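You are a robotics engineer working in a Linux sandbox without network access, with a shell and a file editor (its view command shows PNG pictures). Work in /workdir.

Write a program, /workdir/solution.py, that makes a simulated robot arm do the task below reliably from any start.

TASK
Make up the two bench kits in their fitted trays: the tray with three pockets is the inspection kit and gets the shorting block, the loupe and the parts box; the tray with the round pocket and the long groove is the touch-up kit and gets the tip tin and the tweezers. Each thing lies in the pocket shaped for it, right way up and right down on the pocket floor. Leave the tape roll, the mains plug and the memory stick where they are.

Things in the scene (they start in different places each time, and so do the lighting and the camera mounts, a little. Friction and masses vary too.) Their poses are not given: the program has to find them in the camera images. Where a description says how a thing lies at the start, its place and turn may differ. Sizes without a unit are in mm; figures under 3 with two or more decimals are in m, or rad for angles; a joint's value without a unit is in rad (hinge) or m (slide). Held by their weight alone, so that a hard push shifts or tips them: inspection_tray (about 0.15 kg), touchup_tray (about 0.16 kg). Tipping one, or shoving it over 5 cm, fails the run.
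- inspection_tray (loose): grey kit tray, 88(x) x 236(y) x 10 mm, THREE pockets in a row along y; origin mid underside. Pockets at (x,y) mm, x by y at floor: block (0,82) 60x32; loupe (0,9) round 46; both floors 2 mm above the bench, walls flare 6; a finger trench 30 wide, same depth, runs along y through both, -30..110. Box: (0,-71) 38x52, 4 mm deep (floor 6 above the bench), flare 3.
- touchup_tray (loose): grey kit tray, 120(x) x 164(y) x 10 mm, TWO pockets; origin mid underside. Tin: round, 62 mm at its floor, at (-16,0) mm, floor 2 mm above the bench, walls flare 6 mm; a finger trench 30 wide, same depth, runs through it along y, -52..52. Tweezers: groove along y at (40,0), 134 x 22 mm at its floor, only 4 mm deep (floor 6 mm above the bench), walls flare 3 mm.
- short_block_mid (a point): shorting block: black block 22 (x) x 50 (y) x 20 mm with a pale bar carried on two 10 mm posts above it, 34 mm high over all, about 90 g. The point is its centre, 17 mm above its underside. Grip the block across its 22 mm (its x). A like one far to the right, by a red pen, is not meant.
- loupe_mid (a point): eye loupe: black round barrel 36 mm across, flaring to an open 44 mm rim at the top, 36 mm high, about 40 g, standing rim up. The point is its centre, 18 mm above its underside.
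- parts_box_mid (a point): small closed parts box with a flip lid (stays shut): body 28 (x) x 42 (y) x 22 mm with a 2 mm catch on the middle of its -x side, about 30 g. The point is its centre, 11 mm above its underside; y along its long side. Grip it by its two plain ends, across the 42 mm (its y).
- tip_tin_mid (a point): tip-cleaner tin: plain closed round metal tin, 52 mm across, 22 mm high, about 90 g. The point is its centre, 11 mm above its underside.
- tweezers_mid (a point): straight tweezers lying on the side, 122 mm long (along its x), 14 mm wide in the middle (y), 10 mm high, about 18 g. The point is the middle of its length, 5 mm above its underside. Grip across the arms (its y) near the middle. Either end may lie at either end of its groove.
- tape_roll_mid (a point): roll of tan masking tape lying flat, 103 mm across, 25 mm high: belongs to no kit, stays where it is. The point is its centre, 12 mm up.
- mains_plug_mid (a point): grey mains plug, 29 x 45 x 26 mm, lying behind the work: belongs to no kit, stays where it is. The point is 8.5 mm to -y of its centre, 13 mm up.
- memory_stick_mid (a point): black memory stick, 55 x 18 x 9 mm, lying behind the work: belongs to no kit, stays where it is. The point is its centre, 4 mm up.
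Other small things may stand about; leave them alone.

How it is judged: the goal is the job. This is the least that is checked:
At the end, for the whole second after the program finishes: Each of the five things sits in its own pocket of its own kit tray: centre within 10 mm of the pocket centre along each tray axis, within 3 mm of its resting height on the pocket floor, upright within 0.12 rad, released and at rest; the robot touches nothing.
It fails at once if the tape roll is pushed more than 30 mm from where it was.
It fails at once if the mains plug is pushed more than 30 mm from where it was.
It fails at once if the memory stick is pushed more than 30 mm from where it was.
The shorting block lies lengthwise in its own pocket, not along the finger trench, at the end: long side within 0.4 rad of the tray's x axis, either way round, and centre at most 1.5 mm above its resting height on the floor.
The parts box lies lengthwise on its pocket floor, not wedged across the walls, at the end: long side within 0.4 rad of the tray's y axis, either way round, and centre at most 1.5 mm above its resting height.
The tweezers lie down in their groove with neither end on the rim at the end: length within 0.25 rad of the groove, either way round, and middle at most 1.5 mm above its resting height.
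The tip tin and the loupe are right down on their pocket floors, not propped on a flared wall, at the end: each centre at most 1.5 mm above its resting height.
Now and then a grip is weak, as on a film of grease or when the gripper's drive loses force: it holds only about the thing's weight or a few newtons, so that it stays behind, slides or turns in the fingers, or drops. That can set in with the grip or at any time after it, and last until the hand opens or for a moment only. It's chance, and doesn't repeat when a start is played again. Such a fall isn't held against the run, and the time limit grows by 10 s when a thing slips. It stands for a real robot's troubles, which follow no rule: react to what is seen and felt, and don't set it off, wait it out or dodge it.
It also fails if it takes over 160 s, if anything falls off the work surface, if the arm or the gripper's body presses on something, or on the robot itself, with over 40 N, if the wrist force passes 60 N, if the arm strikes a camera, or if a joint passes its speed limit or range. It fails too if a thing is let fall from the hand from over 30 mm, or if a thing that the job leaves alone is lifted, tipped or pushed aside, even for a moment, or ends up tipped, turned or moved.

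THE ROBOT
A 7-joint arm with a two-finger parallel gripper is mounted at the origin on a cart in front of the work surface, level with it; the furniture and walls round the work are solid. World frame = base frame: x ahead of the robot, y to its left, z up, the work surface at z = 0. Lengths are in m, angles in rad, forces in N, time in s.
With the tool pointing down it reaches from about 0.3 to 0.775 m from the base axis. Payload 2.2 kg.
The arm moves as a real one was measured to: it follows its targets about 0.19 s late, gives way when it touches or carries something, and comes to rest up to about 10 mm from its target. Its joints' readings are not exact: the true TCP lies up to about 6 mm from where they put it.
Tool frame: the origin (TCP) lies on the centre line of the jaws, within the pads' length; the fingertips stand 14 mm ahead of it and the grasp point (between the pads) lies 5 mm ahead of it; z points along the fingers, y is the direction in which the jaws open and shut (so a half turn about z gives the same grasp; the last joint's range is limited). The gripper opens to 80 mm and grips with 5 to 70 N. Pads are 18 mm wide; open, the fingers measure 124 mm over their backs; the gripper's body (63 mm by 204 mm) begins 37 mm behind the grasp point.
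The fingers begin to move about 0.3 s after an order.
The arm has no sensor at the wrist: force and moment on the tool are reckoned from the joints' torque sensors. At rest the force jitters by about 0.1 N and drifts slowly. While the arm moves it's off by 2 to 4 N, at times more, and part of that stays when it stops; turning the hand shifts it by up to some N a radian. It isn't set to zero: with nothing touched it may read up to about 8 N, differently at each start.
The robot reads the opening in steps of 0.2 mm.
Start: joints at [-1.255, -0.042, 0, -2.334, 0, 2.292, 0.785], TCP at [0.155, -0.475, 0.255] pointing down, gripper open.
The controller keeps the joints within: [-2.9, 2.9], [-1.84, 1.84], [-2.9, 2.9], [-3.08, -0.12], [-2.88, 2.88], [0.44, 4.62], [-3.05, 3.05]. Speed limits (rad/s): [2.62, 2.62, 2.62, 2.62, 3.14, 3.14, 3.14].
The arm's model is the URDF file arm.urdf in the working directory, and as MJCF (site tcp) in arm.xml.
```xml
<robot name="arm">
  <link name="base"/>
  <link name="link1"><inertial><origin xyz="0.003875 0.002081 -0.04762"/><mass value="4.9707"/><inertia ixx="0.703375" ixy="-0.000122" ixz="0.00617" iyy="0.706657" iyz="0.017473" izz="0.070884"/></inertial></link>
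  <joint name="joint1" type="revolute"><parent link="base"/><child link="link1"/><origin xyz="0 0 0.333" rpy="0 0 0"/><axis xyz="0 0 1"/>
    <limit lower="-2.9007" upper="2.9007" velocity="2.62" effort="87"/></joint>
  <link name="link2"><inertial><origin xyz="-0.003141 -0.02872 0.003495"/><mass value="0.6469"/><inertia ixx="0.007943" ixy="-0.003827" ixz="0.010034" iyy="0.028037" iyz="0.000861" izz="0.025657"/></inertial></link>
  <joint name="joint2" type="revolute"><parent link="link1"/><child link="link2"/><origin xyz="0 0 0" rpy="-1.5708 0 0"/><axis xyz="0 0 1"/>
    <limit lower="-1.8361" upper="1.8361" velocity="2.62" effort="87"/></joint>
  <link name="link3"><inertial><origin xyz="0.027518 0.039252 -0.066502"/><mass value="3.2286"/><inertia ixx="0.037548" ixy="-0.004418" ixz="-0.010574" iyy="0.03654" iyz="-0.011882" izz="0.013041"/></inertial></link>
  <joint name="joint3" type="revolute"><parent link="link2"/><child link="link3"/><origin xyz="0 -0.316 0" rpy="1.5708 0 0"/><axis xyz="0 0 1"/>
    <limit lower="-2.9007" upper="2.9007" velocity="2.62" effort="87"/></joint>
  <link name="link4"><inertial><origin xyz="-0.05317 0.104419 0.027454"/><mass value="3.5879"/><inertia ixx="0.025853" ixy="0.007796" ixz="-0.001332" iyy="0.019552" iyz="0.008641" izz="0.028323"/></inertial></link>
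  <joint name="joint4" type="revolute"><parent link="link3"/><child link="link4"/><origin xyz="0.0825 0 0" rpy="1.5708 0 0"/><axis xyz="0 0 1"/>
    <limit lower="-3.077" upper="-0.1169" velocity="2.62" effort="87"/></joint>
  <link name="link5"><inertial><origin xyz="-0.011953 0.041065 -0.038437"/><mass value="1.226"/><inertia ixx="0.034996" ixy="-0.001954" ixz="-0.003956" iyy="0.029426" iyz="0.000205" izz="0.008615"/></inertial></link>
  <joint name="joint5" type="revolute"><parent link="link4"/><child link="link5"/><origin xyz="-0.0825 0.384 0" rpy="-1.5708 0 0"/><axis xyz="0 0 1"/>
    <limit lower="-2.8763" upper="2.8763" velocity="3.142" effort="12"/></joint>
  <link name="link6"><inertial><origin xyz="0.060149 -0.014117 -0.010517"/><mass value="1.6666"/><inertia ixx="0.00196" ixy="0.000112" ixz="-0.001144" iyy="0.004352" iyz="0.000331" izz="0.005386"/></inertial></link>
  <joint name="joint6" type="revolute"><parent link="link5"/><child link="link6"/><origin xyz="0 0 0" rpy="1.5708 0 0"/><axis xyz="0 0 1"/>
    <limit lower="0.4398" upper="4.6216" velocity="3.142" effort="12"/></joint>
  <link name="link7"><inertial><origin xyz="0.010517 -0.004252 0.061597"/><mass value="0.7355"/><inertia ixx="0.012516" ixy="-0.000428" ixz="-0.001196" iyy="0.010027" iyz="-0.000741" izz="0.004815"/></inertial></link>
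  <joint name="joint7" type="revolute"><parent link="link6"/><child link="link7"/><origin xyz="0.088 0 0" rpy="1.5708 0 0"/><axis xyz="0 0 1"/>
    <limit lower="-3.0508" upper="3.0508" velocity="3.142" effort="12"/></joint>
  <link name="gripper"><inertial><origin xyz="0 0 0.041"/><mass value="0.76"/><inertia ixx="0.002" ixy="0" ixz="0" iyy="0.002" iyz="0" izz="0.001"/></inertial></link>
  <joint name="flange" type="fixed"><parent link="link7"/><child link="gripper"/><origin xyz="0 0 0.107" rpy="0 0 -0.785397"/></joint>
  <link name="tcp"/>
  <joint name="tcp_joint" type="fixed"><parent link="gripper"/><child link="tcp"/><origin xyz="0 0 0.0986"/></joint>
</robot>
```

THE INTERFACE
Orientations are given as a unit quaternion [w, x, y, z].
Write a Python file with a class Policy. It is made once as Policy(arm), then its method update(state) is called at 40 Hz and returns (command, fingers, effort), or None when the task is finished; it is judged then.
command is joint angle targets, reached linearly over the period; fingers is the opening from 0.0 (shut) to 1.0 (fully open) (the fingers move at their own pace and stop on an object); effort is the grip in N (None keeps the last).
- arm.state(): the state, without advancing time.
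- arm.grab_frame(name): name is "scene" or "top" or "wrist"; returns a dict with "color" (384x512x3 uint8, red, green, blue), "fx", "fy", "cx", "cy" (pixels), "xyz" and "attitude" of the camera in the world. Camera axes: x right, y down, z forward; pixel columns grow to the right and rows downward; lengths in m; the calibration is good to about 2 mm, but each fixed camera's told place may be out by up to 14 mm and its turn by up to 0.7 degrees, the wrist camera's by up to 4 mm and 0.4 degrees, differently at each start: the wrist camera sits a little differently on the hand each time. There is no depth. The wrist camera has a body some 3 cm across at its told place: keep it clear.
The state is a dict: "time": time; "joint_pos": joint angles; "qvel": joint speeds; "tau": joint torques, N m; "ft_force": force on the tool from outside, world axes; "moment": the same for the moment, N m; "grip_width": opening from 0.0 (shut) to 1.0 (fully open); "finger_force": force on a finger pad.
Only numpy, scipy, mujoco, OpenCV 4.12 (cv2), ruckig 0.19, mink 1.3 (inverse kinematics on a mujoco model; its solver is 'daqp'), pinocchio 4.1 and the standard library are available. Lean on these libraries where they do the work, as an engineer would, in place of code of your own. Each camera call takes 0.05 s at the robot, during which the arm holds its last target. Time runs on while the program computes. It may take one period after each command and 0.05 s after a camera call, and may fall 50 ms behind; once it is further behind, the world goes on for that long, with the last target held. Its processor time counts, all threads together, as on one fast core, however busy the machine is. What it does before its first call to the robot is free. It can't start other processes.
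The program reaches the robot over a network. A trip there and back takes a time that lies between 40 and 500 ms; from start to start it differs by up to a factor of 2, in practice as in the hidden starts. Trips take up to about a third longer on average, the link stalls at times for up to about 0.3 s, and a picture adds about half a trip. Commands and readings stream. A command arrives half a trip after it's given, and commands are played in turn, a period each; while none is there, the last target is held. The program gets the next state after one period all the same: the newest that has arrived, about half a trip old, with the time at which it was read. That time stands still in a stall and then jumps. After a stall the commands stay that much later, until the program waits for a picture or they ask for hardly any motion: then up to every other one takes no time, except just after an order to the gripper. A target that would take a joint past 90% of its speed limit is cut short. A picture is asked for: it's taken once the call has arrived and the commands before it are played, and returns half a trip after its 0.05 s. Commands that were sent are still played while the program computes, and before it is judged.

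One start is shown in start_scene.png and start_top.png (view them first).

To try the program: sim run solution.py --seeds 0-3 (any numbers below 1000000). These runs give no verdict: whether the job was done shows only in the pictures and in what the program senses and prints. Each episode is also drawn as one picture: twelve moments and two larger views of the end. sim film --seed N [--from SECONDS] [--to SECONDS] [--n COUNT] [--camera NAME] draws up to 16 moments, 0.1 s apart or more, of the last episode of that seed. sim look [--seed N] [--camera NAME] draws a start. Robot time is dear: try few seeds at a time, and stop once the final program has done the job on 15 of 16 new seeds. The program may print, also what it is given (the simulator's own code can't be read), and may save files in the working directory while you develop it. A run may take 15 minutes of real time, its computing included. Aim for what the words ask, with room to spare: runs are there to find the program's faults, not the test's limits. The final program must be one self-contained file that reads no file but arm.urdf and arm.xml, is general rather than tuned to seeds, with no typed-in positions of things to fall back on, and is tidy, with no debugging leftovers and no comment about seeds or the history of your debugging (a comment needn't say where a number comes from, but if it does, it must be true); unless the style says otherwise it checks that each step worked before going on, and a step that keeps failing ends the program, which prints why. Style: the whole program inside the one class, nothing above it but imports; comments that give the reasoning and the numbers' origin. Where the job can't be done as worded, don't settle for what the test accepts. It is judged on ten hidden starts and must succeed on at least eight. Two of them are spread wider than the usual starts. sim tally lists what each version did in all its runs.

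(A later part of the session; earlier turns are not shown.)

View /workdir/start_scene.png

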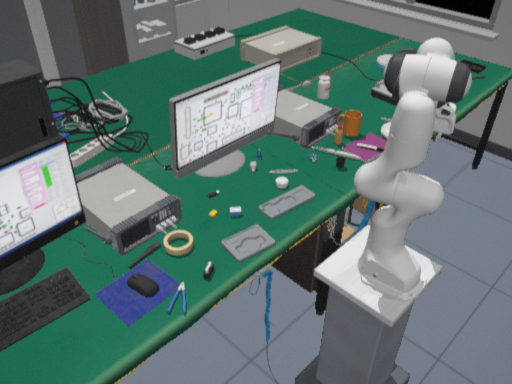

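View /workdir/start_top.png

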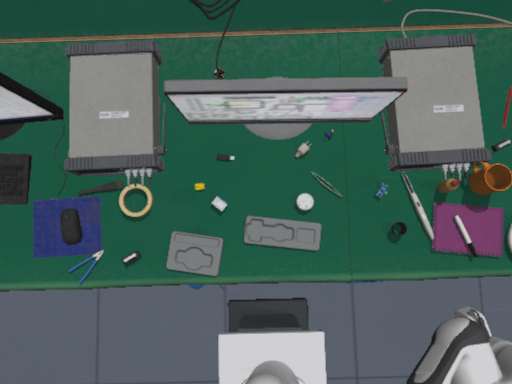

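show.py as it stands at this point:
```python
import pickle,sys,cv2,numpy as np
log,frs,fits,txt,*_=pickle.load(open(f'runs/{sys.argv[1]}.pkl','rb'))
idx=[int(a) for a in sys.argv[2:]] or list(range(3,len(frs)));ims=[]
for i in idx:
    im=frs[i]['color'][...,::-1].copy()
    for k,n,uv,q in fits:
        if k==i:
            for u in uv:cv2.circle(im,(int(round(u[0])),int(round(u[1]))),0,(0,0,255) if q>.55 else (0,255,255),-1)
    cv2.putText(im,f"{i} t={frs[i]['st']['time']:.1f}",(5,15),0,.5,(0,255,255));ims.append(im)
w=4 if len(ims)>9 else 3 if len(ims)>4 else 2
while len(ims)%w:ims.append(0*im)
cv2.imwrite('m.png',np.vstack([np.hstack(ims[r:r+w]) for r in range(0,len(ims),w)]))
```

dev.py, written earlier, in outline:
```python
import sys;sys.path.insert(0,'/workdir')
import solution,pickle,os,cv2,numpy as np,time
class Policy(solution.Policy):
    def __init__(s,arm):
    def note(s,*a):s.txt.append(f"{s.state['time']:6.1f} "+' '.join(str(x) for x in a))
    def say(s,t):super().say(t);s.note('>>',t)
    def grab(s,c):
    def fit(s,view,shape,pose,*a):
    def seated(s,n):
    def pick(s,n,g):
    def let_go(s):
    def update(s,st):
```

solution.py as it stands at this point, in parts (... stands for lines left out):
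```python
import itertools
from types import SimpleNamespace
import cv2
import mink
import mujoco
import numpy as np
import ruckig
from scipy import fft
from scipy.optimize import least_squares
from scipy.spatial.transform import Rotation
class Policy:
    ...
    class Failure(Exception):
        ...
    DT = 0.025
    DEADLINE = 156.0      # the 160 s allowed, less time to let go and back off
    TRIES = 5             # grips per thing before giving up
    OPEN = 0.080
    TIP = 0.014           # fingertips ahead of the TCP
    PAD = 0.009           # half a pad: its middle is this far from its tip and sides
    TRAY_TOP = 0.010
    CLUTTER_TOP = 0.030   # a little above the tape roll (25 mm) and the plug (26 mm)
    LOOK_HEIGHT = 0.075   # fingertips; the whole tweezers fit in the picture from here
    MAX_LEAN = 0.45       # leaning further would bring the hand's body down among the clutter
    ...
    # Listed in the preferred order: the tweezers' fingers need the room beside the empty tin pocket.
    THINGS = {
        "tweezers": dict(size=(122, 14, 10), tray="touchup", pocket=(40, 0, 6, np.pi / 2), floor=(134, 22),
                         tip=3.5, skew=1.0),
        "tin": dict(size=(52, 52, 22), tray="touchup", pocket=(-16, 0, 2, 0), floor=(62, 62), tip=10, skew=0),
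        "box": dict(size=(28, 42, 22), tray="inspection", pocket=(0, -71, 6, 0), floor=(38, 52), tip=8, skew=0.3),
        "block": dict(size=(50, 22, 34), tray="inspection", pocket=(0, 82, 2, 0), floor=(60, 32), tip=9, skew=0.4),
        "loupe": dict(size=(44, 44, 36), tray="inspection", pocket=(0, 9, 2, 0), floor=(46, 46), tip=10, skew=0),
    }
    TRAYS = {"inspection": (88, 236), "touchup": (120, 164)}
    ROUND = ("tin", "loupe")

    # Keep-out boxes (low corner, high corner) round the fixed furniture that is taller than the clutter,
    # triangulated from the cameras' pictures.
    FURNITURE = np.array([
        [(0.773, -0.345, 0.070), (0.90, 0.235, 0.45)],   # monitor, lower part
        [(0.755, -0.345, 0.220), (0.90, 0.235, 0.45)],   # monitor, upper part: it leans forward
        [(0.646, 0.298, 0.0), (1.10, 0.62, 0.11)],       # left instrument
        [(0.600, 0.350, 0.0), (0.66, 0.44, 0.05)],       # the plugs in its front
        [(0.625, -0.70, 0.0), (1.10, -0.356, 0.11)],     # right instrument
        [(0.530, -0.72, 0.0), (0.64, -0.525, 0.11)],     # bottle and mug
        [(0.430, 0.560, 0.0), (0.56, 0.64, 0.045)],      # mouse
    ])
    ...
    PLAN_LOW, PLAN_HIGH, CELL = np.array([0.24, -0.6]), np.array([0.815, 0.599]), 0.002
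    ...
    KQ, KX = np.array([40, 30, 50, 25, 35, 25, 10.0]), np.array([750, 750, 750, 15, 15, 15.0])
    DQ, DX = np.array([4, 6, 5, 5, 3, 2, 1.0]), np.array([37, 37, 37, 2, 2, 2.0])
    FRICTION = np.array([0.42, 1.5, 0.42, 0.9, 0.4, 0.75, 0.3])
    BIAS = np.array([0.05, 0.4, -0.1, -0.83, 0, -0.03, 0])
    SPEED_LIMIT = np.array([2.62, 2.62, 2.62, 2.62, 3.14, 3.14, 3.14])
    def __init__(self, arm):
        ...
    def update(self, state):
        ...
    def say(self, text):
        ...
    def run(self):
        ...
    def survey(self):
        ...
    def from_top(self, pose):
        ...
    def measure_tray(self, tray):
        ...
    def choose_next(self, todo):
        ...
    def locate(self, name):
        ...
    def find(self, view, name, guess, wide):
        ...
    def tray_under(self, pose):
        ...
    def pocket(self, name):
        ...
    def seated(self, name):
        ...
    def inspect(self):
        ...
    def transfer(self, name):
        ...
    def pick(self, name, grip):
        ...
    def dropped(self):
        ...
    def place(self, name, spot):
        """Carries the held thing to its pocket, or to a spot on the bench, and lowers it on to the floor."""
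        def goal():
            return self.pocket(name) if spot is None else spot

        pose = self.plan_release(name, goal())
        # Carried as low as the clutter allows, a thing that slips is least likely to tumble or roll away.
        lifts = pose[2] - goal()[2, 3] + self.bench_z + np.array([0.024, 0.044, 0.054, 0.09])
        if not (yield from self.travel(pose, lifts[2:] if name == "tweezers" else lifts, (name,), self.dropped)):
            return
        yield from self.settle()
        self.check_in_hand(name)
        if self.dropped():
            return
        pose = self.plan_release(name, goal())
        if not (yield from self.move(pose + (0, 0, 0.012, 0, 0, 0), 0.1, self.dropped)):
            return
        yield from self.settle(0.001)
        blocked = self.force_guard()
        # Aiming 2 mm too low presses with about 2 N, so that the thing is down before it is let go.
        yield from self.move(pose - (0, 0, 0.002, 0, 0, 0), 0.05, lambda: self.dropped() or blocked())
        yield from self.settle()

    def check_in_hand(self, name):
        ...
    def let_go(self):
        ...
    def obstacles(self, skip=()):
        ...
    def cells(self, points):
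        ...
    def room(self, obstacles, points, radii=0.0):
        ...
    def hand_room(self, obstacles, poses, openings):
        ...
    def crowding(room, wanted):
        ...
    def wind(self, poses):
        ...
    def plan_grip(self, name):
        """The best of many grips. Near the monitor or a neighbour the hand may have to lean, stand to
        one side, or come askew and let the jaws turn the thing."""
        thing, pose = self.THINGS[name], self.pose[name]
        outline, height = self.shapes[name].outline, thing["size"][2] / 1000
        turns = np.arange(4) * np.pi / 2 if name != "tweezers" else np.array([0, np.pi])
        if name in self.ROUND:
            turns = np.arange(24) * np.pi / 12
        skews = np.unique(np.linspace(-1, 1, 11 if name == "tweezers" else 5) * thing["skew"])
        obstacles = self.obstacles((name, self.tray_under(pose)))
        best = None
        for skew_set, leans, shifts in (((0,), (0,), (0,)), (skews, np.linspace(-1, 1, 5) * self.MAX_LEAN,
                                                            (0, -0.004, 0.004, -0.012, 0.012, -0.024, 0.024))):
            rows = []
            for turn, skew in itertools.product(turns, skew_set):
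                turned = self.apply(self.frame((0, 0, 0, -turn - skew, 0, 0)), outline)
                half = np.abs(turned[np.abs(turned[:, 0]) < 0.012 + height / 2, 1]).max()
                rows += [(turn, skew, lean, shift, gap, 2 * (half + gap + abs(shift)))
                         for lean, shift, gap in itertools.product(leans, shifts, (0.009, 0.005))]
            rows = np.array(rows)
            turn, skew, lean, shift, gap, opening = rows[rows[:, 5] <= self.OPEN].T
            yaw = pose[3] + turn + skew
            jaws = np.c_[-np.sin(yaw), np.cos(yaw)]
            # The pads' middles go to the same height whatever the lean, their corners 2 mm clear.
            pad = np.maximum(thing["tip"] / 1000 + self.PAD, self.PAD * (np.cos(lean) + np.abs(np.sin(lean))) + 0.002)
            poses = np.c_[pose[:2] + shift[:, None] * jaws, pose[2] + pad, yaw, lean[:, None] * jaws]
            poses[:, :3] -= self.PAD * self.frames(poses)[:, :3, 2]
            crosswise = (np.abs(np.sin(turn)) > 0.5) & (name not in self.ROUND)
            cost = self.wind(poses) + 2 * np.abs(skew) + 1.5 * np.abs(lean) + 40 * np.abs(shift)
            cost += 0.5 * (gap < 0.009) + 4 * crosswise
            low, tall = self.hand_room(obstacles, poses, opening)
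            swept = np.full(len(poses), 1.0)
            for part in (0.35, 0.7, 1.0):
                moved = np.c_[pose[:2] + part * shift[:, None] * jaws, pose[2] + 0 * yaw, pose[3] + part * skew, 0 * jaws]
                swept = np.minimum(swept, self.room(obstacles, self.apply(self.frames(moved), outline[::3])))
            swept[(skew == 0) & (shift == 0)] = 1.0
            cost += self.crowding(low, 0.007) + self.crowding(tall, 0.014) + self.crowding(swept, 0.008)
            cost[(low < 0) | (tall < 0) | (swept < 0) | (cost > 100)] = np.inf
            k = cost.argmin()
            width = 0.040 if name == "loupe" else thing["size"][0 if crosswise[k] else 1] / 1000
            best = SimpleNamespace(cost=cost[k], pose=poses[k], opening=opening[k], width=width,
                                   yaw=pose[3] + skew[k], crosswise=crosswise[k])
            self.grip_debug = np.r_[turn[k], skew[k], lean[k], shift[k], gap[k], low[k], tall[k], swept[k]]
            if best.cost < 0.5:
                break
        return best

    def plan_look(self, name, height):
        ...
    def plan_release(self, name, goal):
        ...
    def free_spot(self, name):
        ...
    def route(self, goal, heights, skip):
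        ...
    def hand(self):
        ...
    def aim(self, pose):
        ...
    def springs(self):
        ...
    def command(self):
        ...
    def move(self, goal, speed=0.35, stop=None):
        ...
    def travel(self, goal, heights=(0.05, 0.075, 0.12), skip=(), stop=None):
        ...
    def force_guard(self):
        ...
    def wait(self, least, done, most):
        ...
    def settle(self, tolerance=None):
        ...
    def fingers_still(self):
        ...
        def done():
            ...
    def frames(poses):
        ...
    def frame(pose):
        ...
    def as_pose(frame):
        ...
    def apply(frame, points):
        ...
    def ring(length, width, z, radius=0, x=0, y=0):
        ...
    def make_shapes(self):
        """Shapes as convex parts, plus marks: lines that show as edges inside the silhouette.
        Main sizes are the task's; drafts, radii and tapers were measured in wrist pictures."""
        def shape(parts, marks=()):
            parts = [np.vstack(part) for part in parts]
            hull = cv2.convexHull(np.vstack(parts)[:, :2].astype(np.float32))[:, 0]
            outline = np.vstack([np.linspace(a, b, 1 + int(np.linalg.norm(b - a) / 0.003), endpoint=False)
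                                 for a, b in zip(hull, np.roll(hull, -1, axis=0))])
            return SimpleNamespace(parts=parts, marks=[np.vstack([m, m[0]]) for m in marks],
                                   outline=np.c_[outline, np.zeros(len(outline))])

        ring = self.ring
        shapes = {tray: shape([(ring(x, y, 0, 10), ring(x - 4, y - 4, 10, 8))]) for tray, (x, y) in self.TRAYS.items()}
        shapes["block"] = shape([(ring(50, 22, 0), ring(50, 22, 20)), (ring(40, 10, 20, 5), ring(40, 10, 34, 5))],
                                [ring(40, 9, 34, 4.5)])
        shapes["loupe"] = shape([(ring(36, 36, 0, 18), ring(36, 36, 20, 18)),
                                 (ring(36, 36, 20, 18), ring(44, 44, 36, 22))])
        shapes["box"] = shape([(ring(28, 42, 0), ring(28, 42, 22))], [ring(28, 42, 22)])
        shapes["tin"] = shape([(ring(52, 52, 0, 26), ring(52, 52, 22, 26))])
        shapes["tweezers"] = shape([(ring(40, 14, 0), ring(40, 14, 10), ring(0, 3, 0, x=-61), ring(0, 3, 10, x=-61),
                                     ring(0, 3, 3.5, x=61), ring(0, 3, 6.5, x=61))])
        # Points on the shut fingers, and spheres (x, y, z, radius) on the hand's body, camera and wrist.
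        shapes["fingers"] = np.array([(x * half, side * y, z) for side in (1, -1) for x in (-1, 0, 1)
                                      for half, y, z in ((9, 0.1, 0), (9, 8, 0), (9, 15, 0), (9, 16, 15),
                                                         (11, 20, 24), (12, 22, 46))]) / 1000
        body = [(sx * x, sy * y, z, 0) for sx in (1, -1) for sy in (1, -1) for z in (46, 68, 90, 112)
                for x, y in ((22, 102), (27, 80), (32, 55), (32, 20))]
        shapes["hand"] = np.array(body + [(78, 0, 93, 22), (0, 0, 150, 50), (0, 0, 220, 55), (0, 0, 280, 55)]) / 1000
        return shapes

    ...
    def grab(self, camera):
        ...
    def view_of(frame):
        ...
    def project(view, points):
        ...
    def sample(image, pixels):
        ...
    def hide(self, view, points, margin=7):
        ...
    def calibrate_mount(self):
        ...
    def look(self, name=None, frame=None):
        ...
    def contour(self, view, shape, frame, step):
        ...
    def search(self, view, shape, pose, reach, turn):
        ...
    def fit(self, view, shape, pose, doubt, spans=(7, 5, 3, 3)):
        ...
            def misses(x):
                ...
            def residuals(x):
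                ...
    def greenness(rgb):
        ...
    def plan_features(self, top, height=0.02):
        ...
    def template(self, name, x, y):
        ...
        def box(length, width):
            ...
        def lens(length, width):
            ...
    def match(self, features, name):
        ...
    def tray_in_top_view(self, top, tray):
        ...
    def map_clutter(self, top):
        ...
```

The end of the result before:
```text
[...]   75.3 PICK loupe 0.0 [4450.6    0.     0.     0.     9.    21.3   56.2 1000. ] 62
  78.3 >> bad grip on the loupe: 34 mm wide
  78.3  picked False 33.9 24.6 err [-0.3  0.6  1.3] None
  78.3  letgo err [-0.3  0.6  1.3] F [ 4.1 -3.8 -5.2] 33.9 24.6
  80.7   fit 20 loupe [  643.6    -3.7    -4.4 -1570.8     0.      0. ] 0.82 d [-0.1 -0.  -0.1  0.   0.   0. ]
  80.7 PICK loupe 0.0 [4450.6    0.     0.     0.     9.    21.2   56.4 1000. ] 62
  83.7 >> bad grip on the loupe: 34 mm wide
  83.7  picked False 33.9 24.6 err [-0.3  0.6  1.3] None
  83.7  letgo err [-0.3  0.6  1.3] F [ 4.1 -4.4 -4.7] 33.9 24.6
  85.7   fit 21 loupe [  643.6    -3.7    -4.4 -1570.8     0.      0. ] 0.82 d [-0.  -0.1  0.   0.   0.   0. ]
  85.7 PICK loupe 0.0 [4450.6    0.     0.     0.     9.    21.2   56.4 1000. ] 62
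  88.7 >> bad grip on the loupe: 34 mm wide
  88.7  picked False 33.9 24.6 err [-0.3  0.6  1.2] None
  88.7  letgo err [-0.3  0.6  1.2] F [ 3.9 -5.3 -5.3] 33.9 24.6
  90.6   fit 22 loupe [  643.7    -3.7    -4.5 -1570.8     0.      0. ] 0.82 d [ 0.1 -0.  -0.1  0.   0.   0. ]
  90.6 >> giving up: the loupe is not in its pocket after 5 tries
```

```bash
cd /workdir; python show.py 1194 6 7 9 10 12 13 15 16 17; python -c "
import cv2;cv2.imwrite('m.png',cv2.resize(cv2.imread('m.png'),None,fx=1.3,fy=1.3,interpolation=2))"
cat > t9.py <<'E'
import pickle,numpy as np,cv2
from solution import Policy
from types import SimpleNamespace as N
from scipy.optimize import minimize
np.set_printoptions(precision=1,suppress=True,linewidth=200)
log,frs,fits,txt,mount,told=pickle.load(open('runs/1194.pkl','rb'));_,fr=pickle.load(open('data/p2.pkl','rb'))
p=Policy(None);r=p.ring
def view(f):
    v=p.view_of(f);v.camera=v.camera@np.linalg.inv(told)@mount;return v
ims=[]
for f,n,pose in [(fr[5],'loupe',[.6405,-.003,0,0,0,0]),(fr[6],'loupe',[.6405,-.003,0,0,0,0]),(fr[9],'loupe',[.6405,-.003,0,0,0,0]),(fr[10],'loupe',[.6405,-.003,0,0,0,0]),(frs[17],'loupe',[.6405,-.003,0,0,0,0]),(frs[6],'loupe',[.6405,-.003,0,0,0,0]),(fr[1],'tweezers',[.45,-.388,0,2.74,0,0]),(fr[2],'tweezers',[.45,-.388,0,2.74,0,0]),(fr[3],'tweezers',[.45,-.388,0,2.74,0,0]),(frs[5],'tweezers',[.45,-.388,0,2.74,0,0])]:
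    v=view(f);q=p.search(v,p.shapes[n],np.array(pose),.008,0);q,sc=p.fit(v,p.shapes[n],q,(.01,.01,0,.1*(n!='loupe'),0,0));print(n,q*1e3,sc)
    uv=p.contour(v,p.shapes[n],p.frame(q),4)[1];k=4 if n=='loupe' else 3;c=uv.mean(0);W=(480,480) if n=='loupe' else (360,900)
    A=np.array([[k,0,-k*c[0]],[0,k,-k*c[1]]]) if f is not fr[3] else np.array([[0,k,-k*c[1]],[k,0,-k*c[0]]]);A[:,2]+=np.array(W)/2
    im=cv2.warpAffine((255*(f['color'][...,::-1]/255)**.6).astype('u1'),A,W,flags=2)
    for u in uv:cv2.circle(im,tuple((A@np.r_[u,1]).round().astype(int).tolist()),1,(0,0,255),-1)
    ims.append(im)
cv2.imwrite('m1.png',np.vstack([np.hstack(ims[:3]),np.hstack(ims[3:6]),np.hstack(ims[6:])]))
E
python t9.py
```

View /workdir/m.png

View /workdir/m1.png

```text
loupe [644.5   1.2   0.    0.    0.    0. ] 0.8529411764705882
loupe [646.1   0.9   0.    0.    0.    0. ] 0.8571428571428571
loupe [641.7  -2.1   0.    0.    0.    0. ] 0.6375
loupe [638.3  -2.    0.    0.    0.    0. ] 0.7536231884057971
loupe [640.4  -2.5   0.    0.    0.    0. ] 0.65
loupe [645.   3.   0.   0.   0.   0.] 0.7777777777777778
tweezers [ 450.3 -388.4    0.  2738.3    0.     0. ] 0.8598130841121495
tweezers [ 451.6 -389.     0.  2744.9    0.     0. ] 0.664179104477612
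tweezers [ 447.9 -387.7    0.  2740.1    0.     0. ] 0.5663716814159292
tweezers [ 449.9 -388.4    0.  2738.1    0.     0. ] 0.8333333333333334
```

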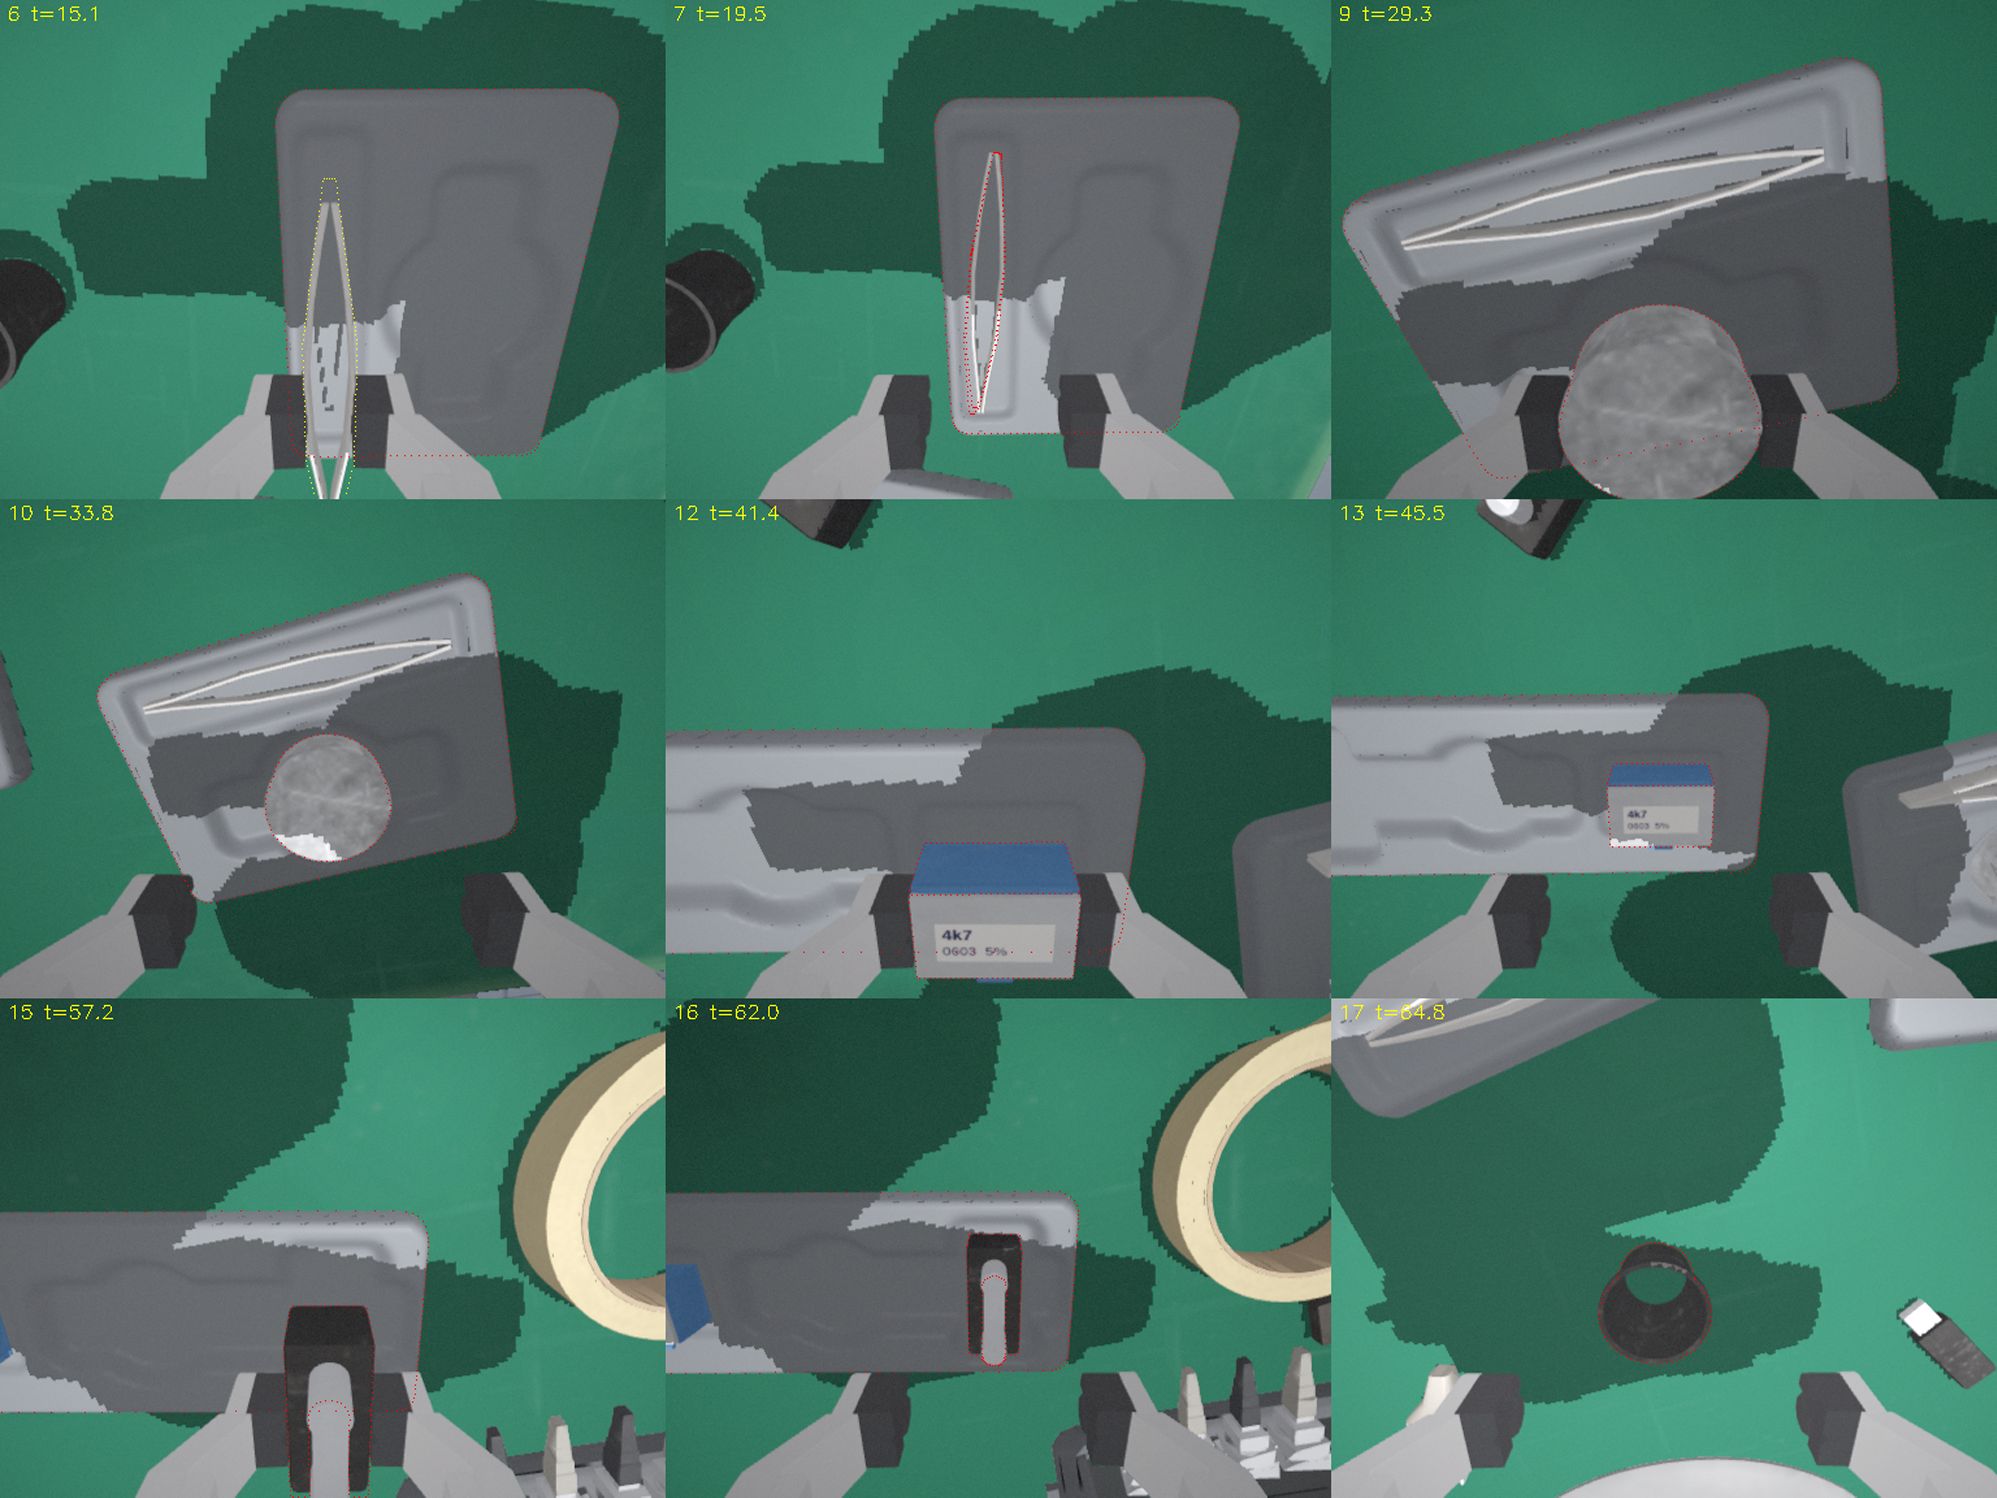

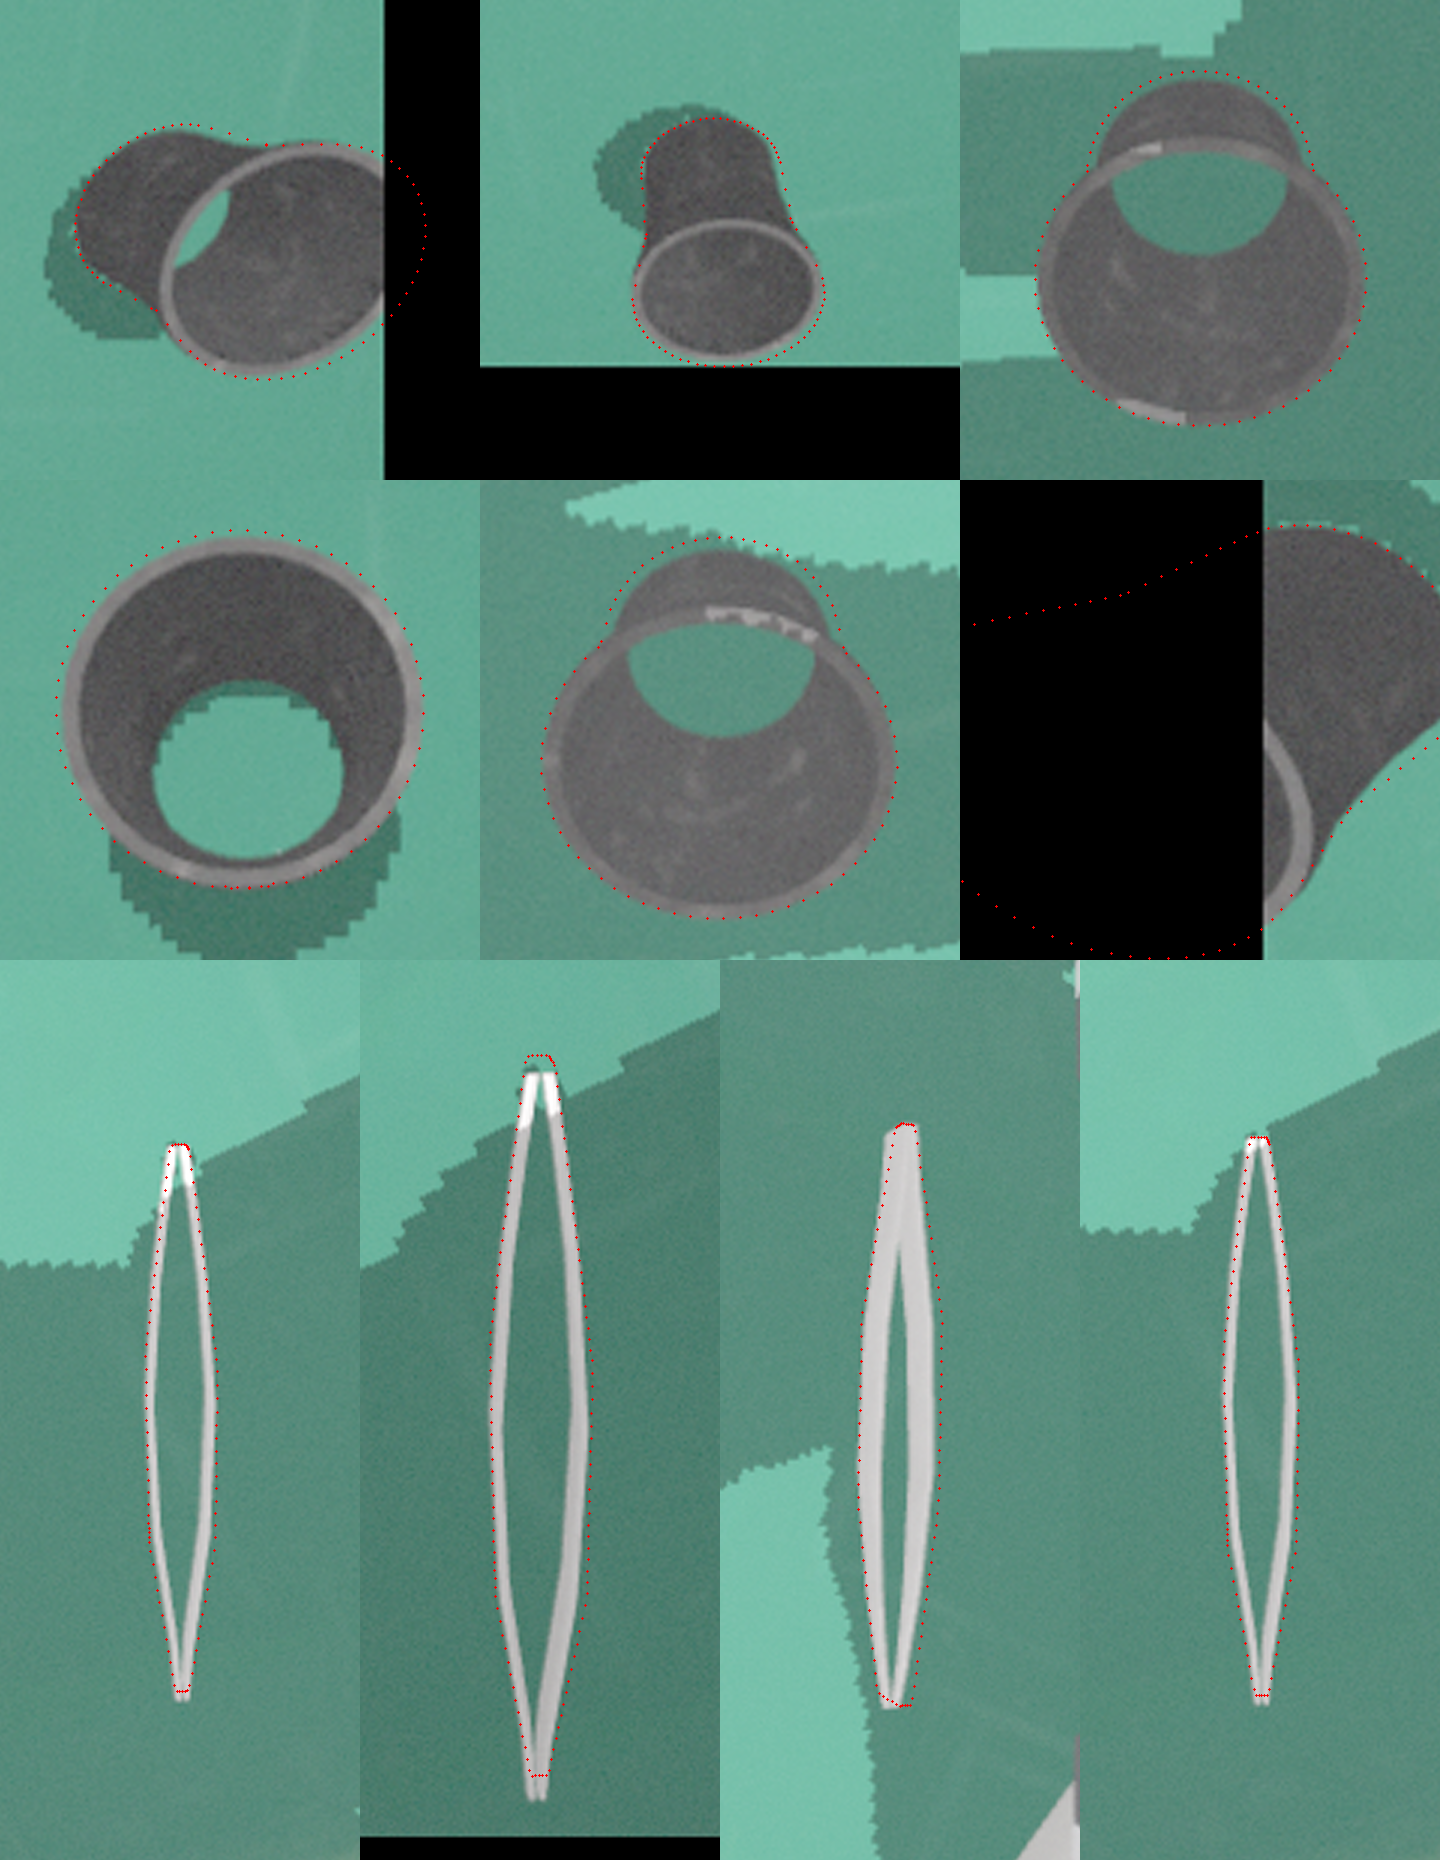

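```bash
cd /workdir; cat > t10.py <<'E'
import pickle,numpy as np,cv2
from solution import Policy
from types import SimpleNamespace as N
from scipy.optimize import least_squares
from scipy.ndimage import binary_fill_holes
np.set_printoptions(precision=2,suppress=True,linewidth=200)
log,frs,fits,txt,mount,told=pickle.load(open('runs/1194.pkl','rb'));_,fr=pickle.load(open('data/p2.pkl','rb'))
p=Policy(None);r=p.ring
def view(f):
    v=p.view_of(f);v.camera=v.camera@np.linalg.inv(told)@mount;return v
def border(v,n,pose):
    big=cv2.resize(v.rgb,None,fx=4,fy=4,interpolation=1);c=big[...,1]-big[...,0]
    loc=cv2.dilate(cv2.erode(np.where(c>25,c,999).astype('f4'),np.ones((1,1))),np.ones((1,1)))
    g=cv2.GaussianBlur(c,(0,0),1);mx=cv2.dilate(g,np.ones((17,17)))
    m=(g<.5*mx)|(g<12);near=np.zeros_like(m,'u1');uv=p.project(v,p.apply(p.frame(pose),np.vstack(p.shapes[n].parts)))
    h=cv2.convexHull((uv*4+1.5).astype('i4'));cv2.fillConvexPoly(near,h,1);near=cv2.dilate(near,np.ones((90,90)))
    m=cv2.morphologyEx((m&(near>0)).astype('u1'),cv2.MORPH_CLOSE,np.ones((9,9)))
    c=max(cv2.findContours(m,cv2.RETR_EXTERNAL,1)[0],key=len)[::3,0];c=(c-1.5)/4
    return c[(c[:,0]>2)&(c[:,0]<509)&(c[:,1]<381)]
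def run(n,frames,pose,make,x0):
    vs=[view(f) for f in frames];bs=[border(v,n,pose) for v in vs];k=len(x0)
    def res(x):
        parts=make(x[:k]);o=[]
        for i,(v,b) in enumerate(zip(vs,bs)):
            d=x[k+1+3*i:k+4+3*i];T=p.frame(pose+[d[0]/1e3,d[1]/1e3,x[k]/1e3,d[2]/100,0,0]);D=[]
            for part in parts:
                u=p.project(v,p.apply(T,part));h=cv2.convexHull(u.astype('f4'),returnPoints=False).ravel();a=u[h];e=np.roll(a,-1,0)-a;nn=e[:,::-1]*[1,-1]/np.linalg.norm(e,axis=1)[:,None]
                D.append((((b[:,None]-a)*nn).sum(2)).max(1))
            o.append(np.min(D,0)+.12)
        return np.r_[np.concatenate(o),(x[:k]-x0)*.3,x[k]*3,x[k+1:]*.05]
    s=least_squares(res,np.r_[x0,np.zeros(1+3*len(vs))],loss='soft_l1',f_scale=.5);print(n,s.x[:k+1],s.x[k+1:].reshape(-1,3),np.median(abs(s.fun)))
c=lambda d,z:r(d,d,z,d/2)
run('loupe',[fr[5],fr[9],fr[10],frs[17]],np.array([.642,-.002,0,0,0,0]),lambda x:[np.vstack([c(x[0],0),c(x[1],x[2])]),np.vstack([c(x[1],x[2]),c(x[3],x[4])])],np.array([34,35,22,43,36.]))
def tw(x):
    o=[]
    for xx,w,h in ((-x[0],x[1],x[2]),(-x[3],x[4],x[5]),(x[6],x[7],10),(x[8],x[9],x[10]),(x[0],x[11],x[12])):o+=[r(0,w,5-h/2,x=xx),r(0,w,5+h/2,x=xx)]
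    return [np.vstack(o)]
run('tweezers',[fr[1],fr[2],fr[3],frs[5]],np.array([.45,-.388,0,2.74-np.pi,0,0]),tw,np.array([61,3,9,22,12,10,0,13,20,12,9,3,3.]))
E
python t10.py
```

```text
loupe [33.01 33.77 15.78 43.45 36.14  0.07] [[ 0.57  3.56 -1.65]
 [-0.25 -0.08 -2.69]
 [-3.35 -0.53 -3.24]
 [-1.48 -0.61 -4.87]] 0.18493343974369203
tweezers [61.84  2.67  9.25 17.24 12.52  8.43 10.3  14.22 36.42 11.03  4.61  4.27  1.44 -1.05] [[ 0.09 -0.03 -0.1 ]
 [-0.56  0.26 -0.12]
 [-1.03  0.11 -0.2 ]
 [-0.16 -0.08 -0.1 ]] 0.1336207263717505
```

```bash
cd /workdir; python - <<'E'
s=open('solution.py').read()
a=s.index('        shapes["loupe"] = ');b=s.index('        shapes["box"]')
s=s[:a]+'''        shapes["loupe"] = shape([(ring(33, 33, 0, 16.5), ring(34, 34, 16, 17)),
                                 (ring(34, 34, 16, 17), ring(43.5, 43.5, 36, 21.75))])
'''+s[b:]
a=s.index('        shapes["tweezers"] = ');b=s.index('        # Points on the shut')
s=s[:a]+'''        sections = ((-61.5, 2.8, 9.5), (-17, 12.5, 9), (10, 14, 9), (36, 11, 5), (61.5, 4.2, 2))    # x, width, height
        shapes["tweezers"] = shape([[ring(0, w, 5 + side * h / 2, x=x) for x, w, h in sections for side in (1, -1)]])
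'''+s[b:]
s=s.replace("floor=(46, 46), tip=10","floor=(46, 46), tip=9").replace("width = 0.040 if","width = 0.036 if")
s=s.replace("""        yield from self.move(pose - (0, 0, 0.002, 0, 0, 0), 0.05,""","""        pose[2] -= 0.002
        if spot is None:    # fingers that rest on the rim would drag the tray as they open
            pose[2] = max(pose[2], self.pose[self.THINGS[name]["tray"]][2] + self.TRAY_TOP + 0.003) if name == "tweezers" else pose[2]
        yield from self.move(pose, 0.05,""")
open('solution.py','w').write(s)
E
cat > probe3.py <<'E'
import sys;sys.path.insert(0,'/workdir')
import dev,numpy as np
class Policy(dev.Policy):
    def run(s):
        yield from s.survey()
        for tray,xy in (('touchup',(-.04,.06,.01)),('inspection',(0,-.071,.006))):
            P=s.apply(s.frame(s.pose[tray]),np.array(xy));s.opening=0
            yield from s.travel(np.r_[P[:2],.07,0,0,0]);yield from s.settle();s.look('tin')
            P=s.apply(s.frame(s.pose[tray]),np.array(xy))
            yield from s.move(np.r_[P[:2],P[2]+.008,0,0,0],.1);yield from s.settle(.001)
            for d in (.004,.002,0,-.002,-.004,-.006):
                yield from s.move(np.r_[P[:2],P[2]+d,0,0,0],.05);yield from s.settle();print(tray,d,round((s.hand()[2,3]-P[2])*1e3,2),s.state['ft_force'])
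            yield from s.move(np.r_[P[:2],.07,0,0,0],.1)
        print(*s.txt,sep='\n')
E
sim run probe3.py --seeds 1; rm runs/*; sim run dev.py --seeds 0-3
```

```text
seed 1: ran (22.42 s, 1.28 s of it while the program computed)
  peaks (forces smoothed over 0.04 s; joint_speed as a share of its limit): {'wrist_N': 8.29, 'joint_speed': 0.42}
  printed:
    touchup 0.004 4.14 [ 1.1  1.1 -0.5]
    touchup 0.002 2.76 [-0.4  0.6  1.2]
    touchup 0 2.57 [-0.7 -0.3  2.7]
    touchup -0.002 2.54 [-0.1 -0.7  3.6]
    touchup -0.004 2.5 [ 0.1 -1.3  4.5]
    touchup -0.006 2.48 [-0.7 -2.4  6. ]
    inspection 0.004 4.72 [ 1.3  1.1 -0.8]
    inspection 0.002 2.66 [1.3 2.2 0.1]
    inspection 0 2.31 [1.  1.1 1.4]
    inspection -0.002 2.25 [0.9 1.  2.1]
    inspection -0.004 2.21 [1.3 0.9 2.9]
    inspection -0.006 2.17 [0.6 0.2 4. ]
       0.4   fit 1 inspection [ 418.4 -102.4    0.   199.6    0.     0. ] 1.0 d [ 0.4 -0.4  0.  -9.8  0.   0. ]
       0.4   fit 1 touchup [431.4 143.    0.  -16.5   0.    0. ] 1.0 d [ -0.6   1.    0.  -16.5   0.    0. ]
       3.5   fit 2 fingers [-4.5 -2.2 -5.  -1.4 -0.2  0. ] 0.5 d [-0.5 -0.2  0.  -1.4 -0.2  0. ]
       3.5   fit 2 fingers [-6.6 -0.3 -1.6  2.9  0.4  0. ] 0.62 d [-0.6 -0.3  0.9  2.9  0.4  0. ]
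       3.5   fit 2 fingers [-6.6  4.8 -1.6  1.4  0.3  0. ] 0.65 d [-0.6  0.8 -1.6  1.4  0.3  0. ]
       3.5   fit 2 fingers [-3.1  2.1  2.6  4.1  1.   0. ] 0.93 d [-0.1  0.1  0.1  4.1  1.   0. ]
       3.5   fit 2 fingers [-3.1  2.1  2.6  3.9  1.   0. ] 0.93 d [-2.1  2.1 -2.4  3.9  1.   0. ]
       4.0   fit 3 inspection [ 435.3 -122.7   -0.1  202.5    0.     0. ] 1.0 d [-1.1  0.7 -0.1  2.9  0.   0. ]
       5.7   fit 4 touchup [448.2 128.9  -0.2 -13.2   0.    0. ] 1.0 d [-1.2  0.8 -0.2  3.2  0.   0. ]
       7.1   fit 5 touchup [448.6 129.4  -0.9 -12.5   0.    0. ] 0.99 d [ 0.4  0.6 -0.7  0.8  0.   0. ]
      15.1   fit 6 inspection [ 432.7 -124.3   -0.4  195.1    0.     0. ] 0.94 d [-2.6 -1.6 -0.3 -7.5  0.   0. ]
    log 2570 delay 0.21
seed 1 drawn, picture: /workdir/pics/film_6_1.png
1 run
seed 0: ran (88.97 s, 3.65 s of it while the program computed)
  peaks (forces smoothed over 0.04 s; joint_speed as a share of its limit): {'wrist_N': 6.0, 'joint_speed': 0.61}
  printed:
      19.8 s  tweezers seated
      34.1 s  tin seated
      45.7 s  box seated
      61.6 s  block seated
      75.6 s  loupe seated
      83.9 s  loupe seated
      87.2 s  both kits are complete
    log 1194 delay 0.21
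seed 1: ran (89.26 s, 3.35 s of it while the program computed)
  peaks (forces smoothed over 0.04 s; joint_speed as a share of its limit): {'wrist_N': 6.41, 'joint_speed': 0.58}
  printed:
      17.7 s  tweezers seated
      24.1 s  the tin slipped out of the hand
      37.1 s  tin seated
      48.9 s  box seated
      62.7 s  loupe seated
      69.5 s  the block slipped out of the hand
      84.2 s  block seated
      87.6 s  both kits are complete
    log 2570 delay 0.21
seed 2: ran (94.97 s, 5.34 s of it while the program computed)
  peaks (forces smoothed over 0.04 s; joint_speed as a share of its limit): {'wrist_N': 8.59, 'joint_speed': 0.63}
  printed:
      16.0 s  tin seated
      28.4 s  box seated
      42.8 s  block seated
      55.6 s  loupe seated
      64.9 s  the tweezers has shifted in the fingers
      72.3 s  tweezers not seen where expected (match 0.42)
      87.7 s  tweezers not seen where expected (match 0.50)
      89.2 s  tweezers not seen where expected (match 0.54)
      91.7 s  tweezers not seen where expected (match 0.21)
      93.1 s  tweezers not seen where expected (match 0.39)
      93.1 s  giving up: can't find the tweezers
    log 2311 delay 0.21
seed 3: ran (90.95 s, 4.6 s of it while the program computed)
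  peaks (forces smoothed over 0.04 s; joint_speed as a share of its limit): {'wrist_N': 7.48, 'joint_speed': 0.66}
  printed:
      18.8 s  tin seated
      29.8 s  loupe seated
      44.2 s  block seated
      58.3 s  the tweezers has shifted in the fingers
      62.7 s  tweezers seated
      80.2 s  box seated
      85.5 s  tweezers seated
      89.3 s  both kits are complete
    log 9932 delay 0.2
seed 0 drawn, picture: /workdir/pics/film_10_0.png
seed 1 drawn, picture: /workdir/pics/film_10_1.png
seed 2 drawn, picture: /workdir/pics/film_10_2.png
seed 3 drawn, picture: /workdir/pics/film_10_3.png
4 run
```

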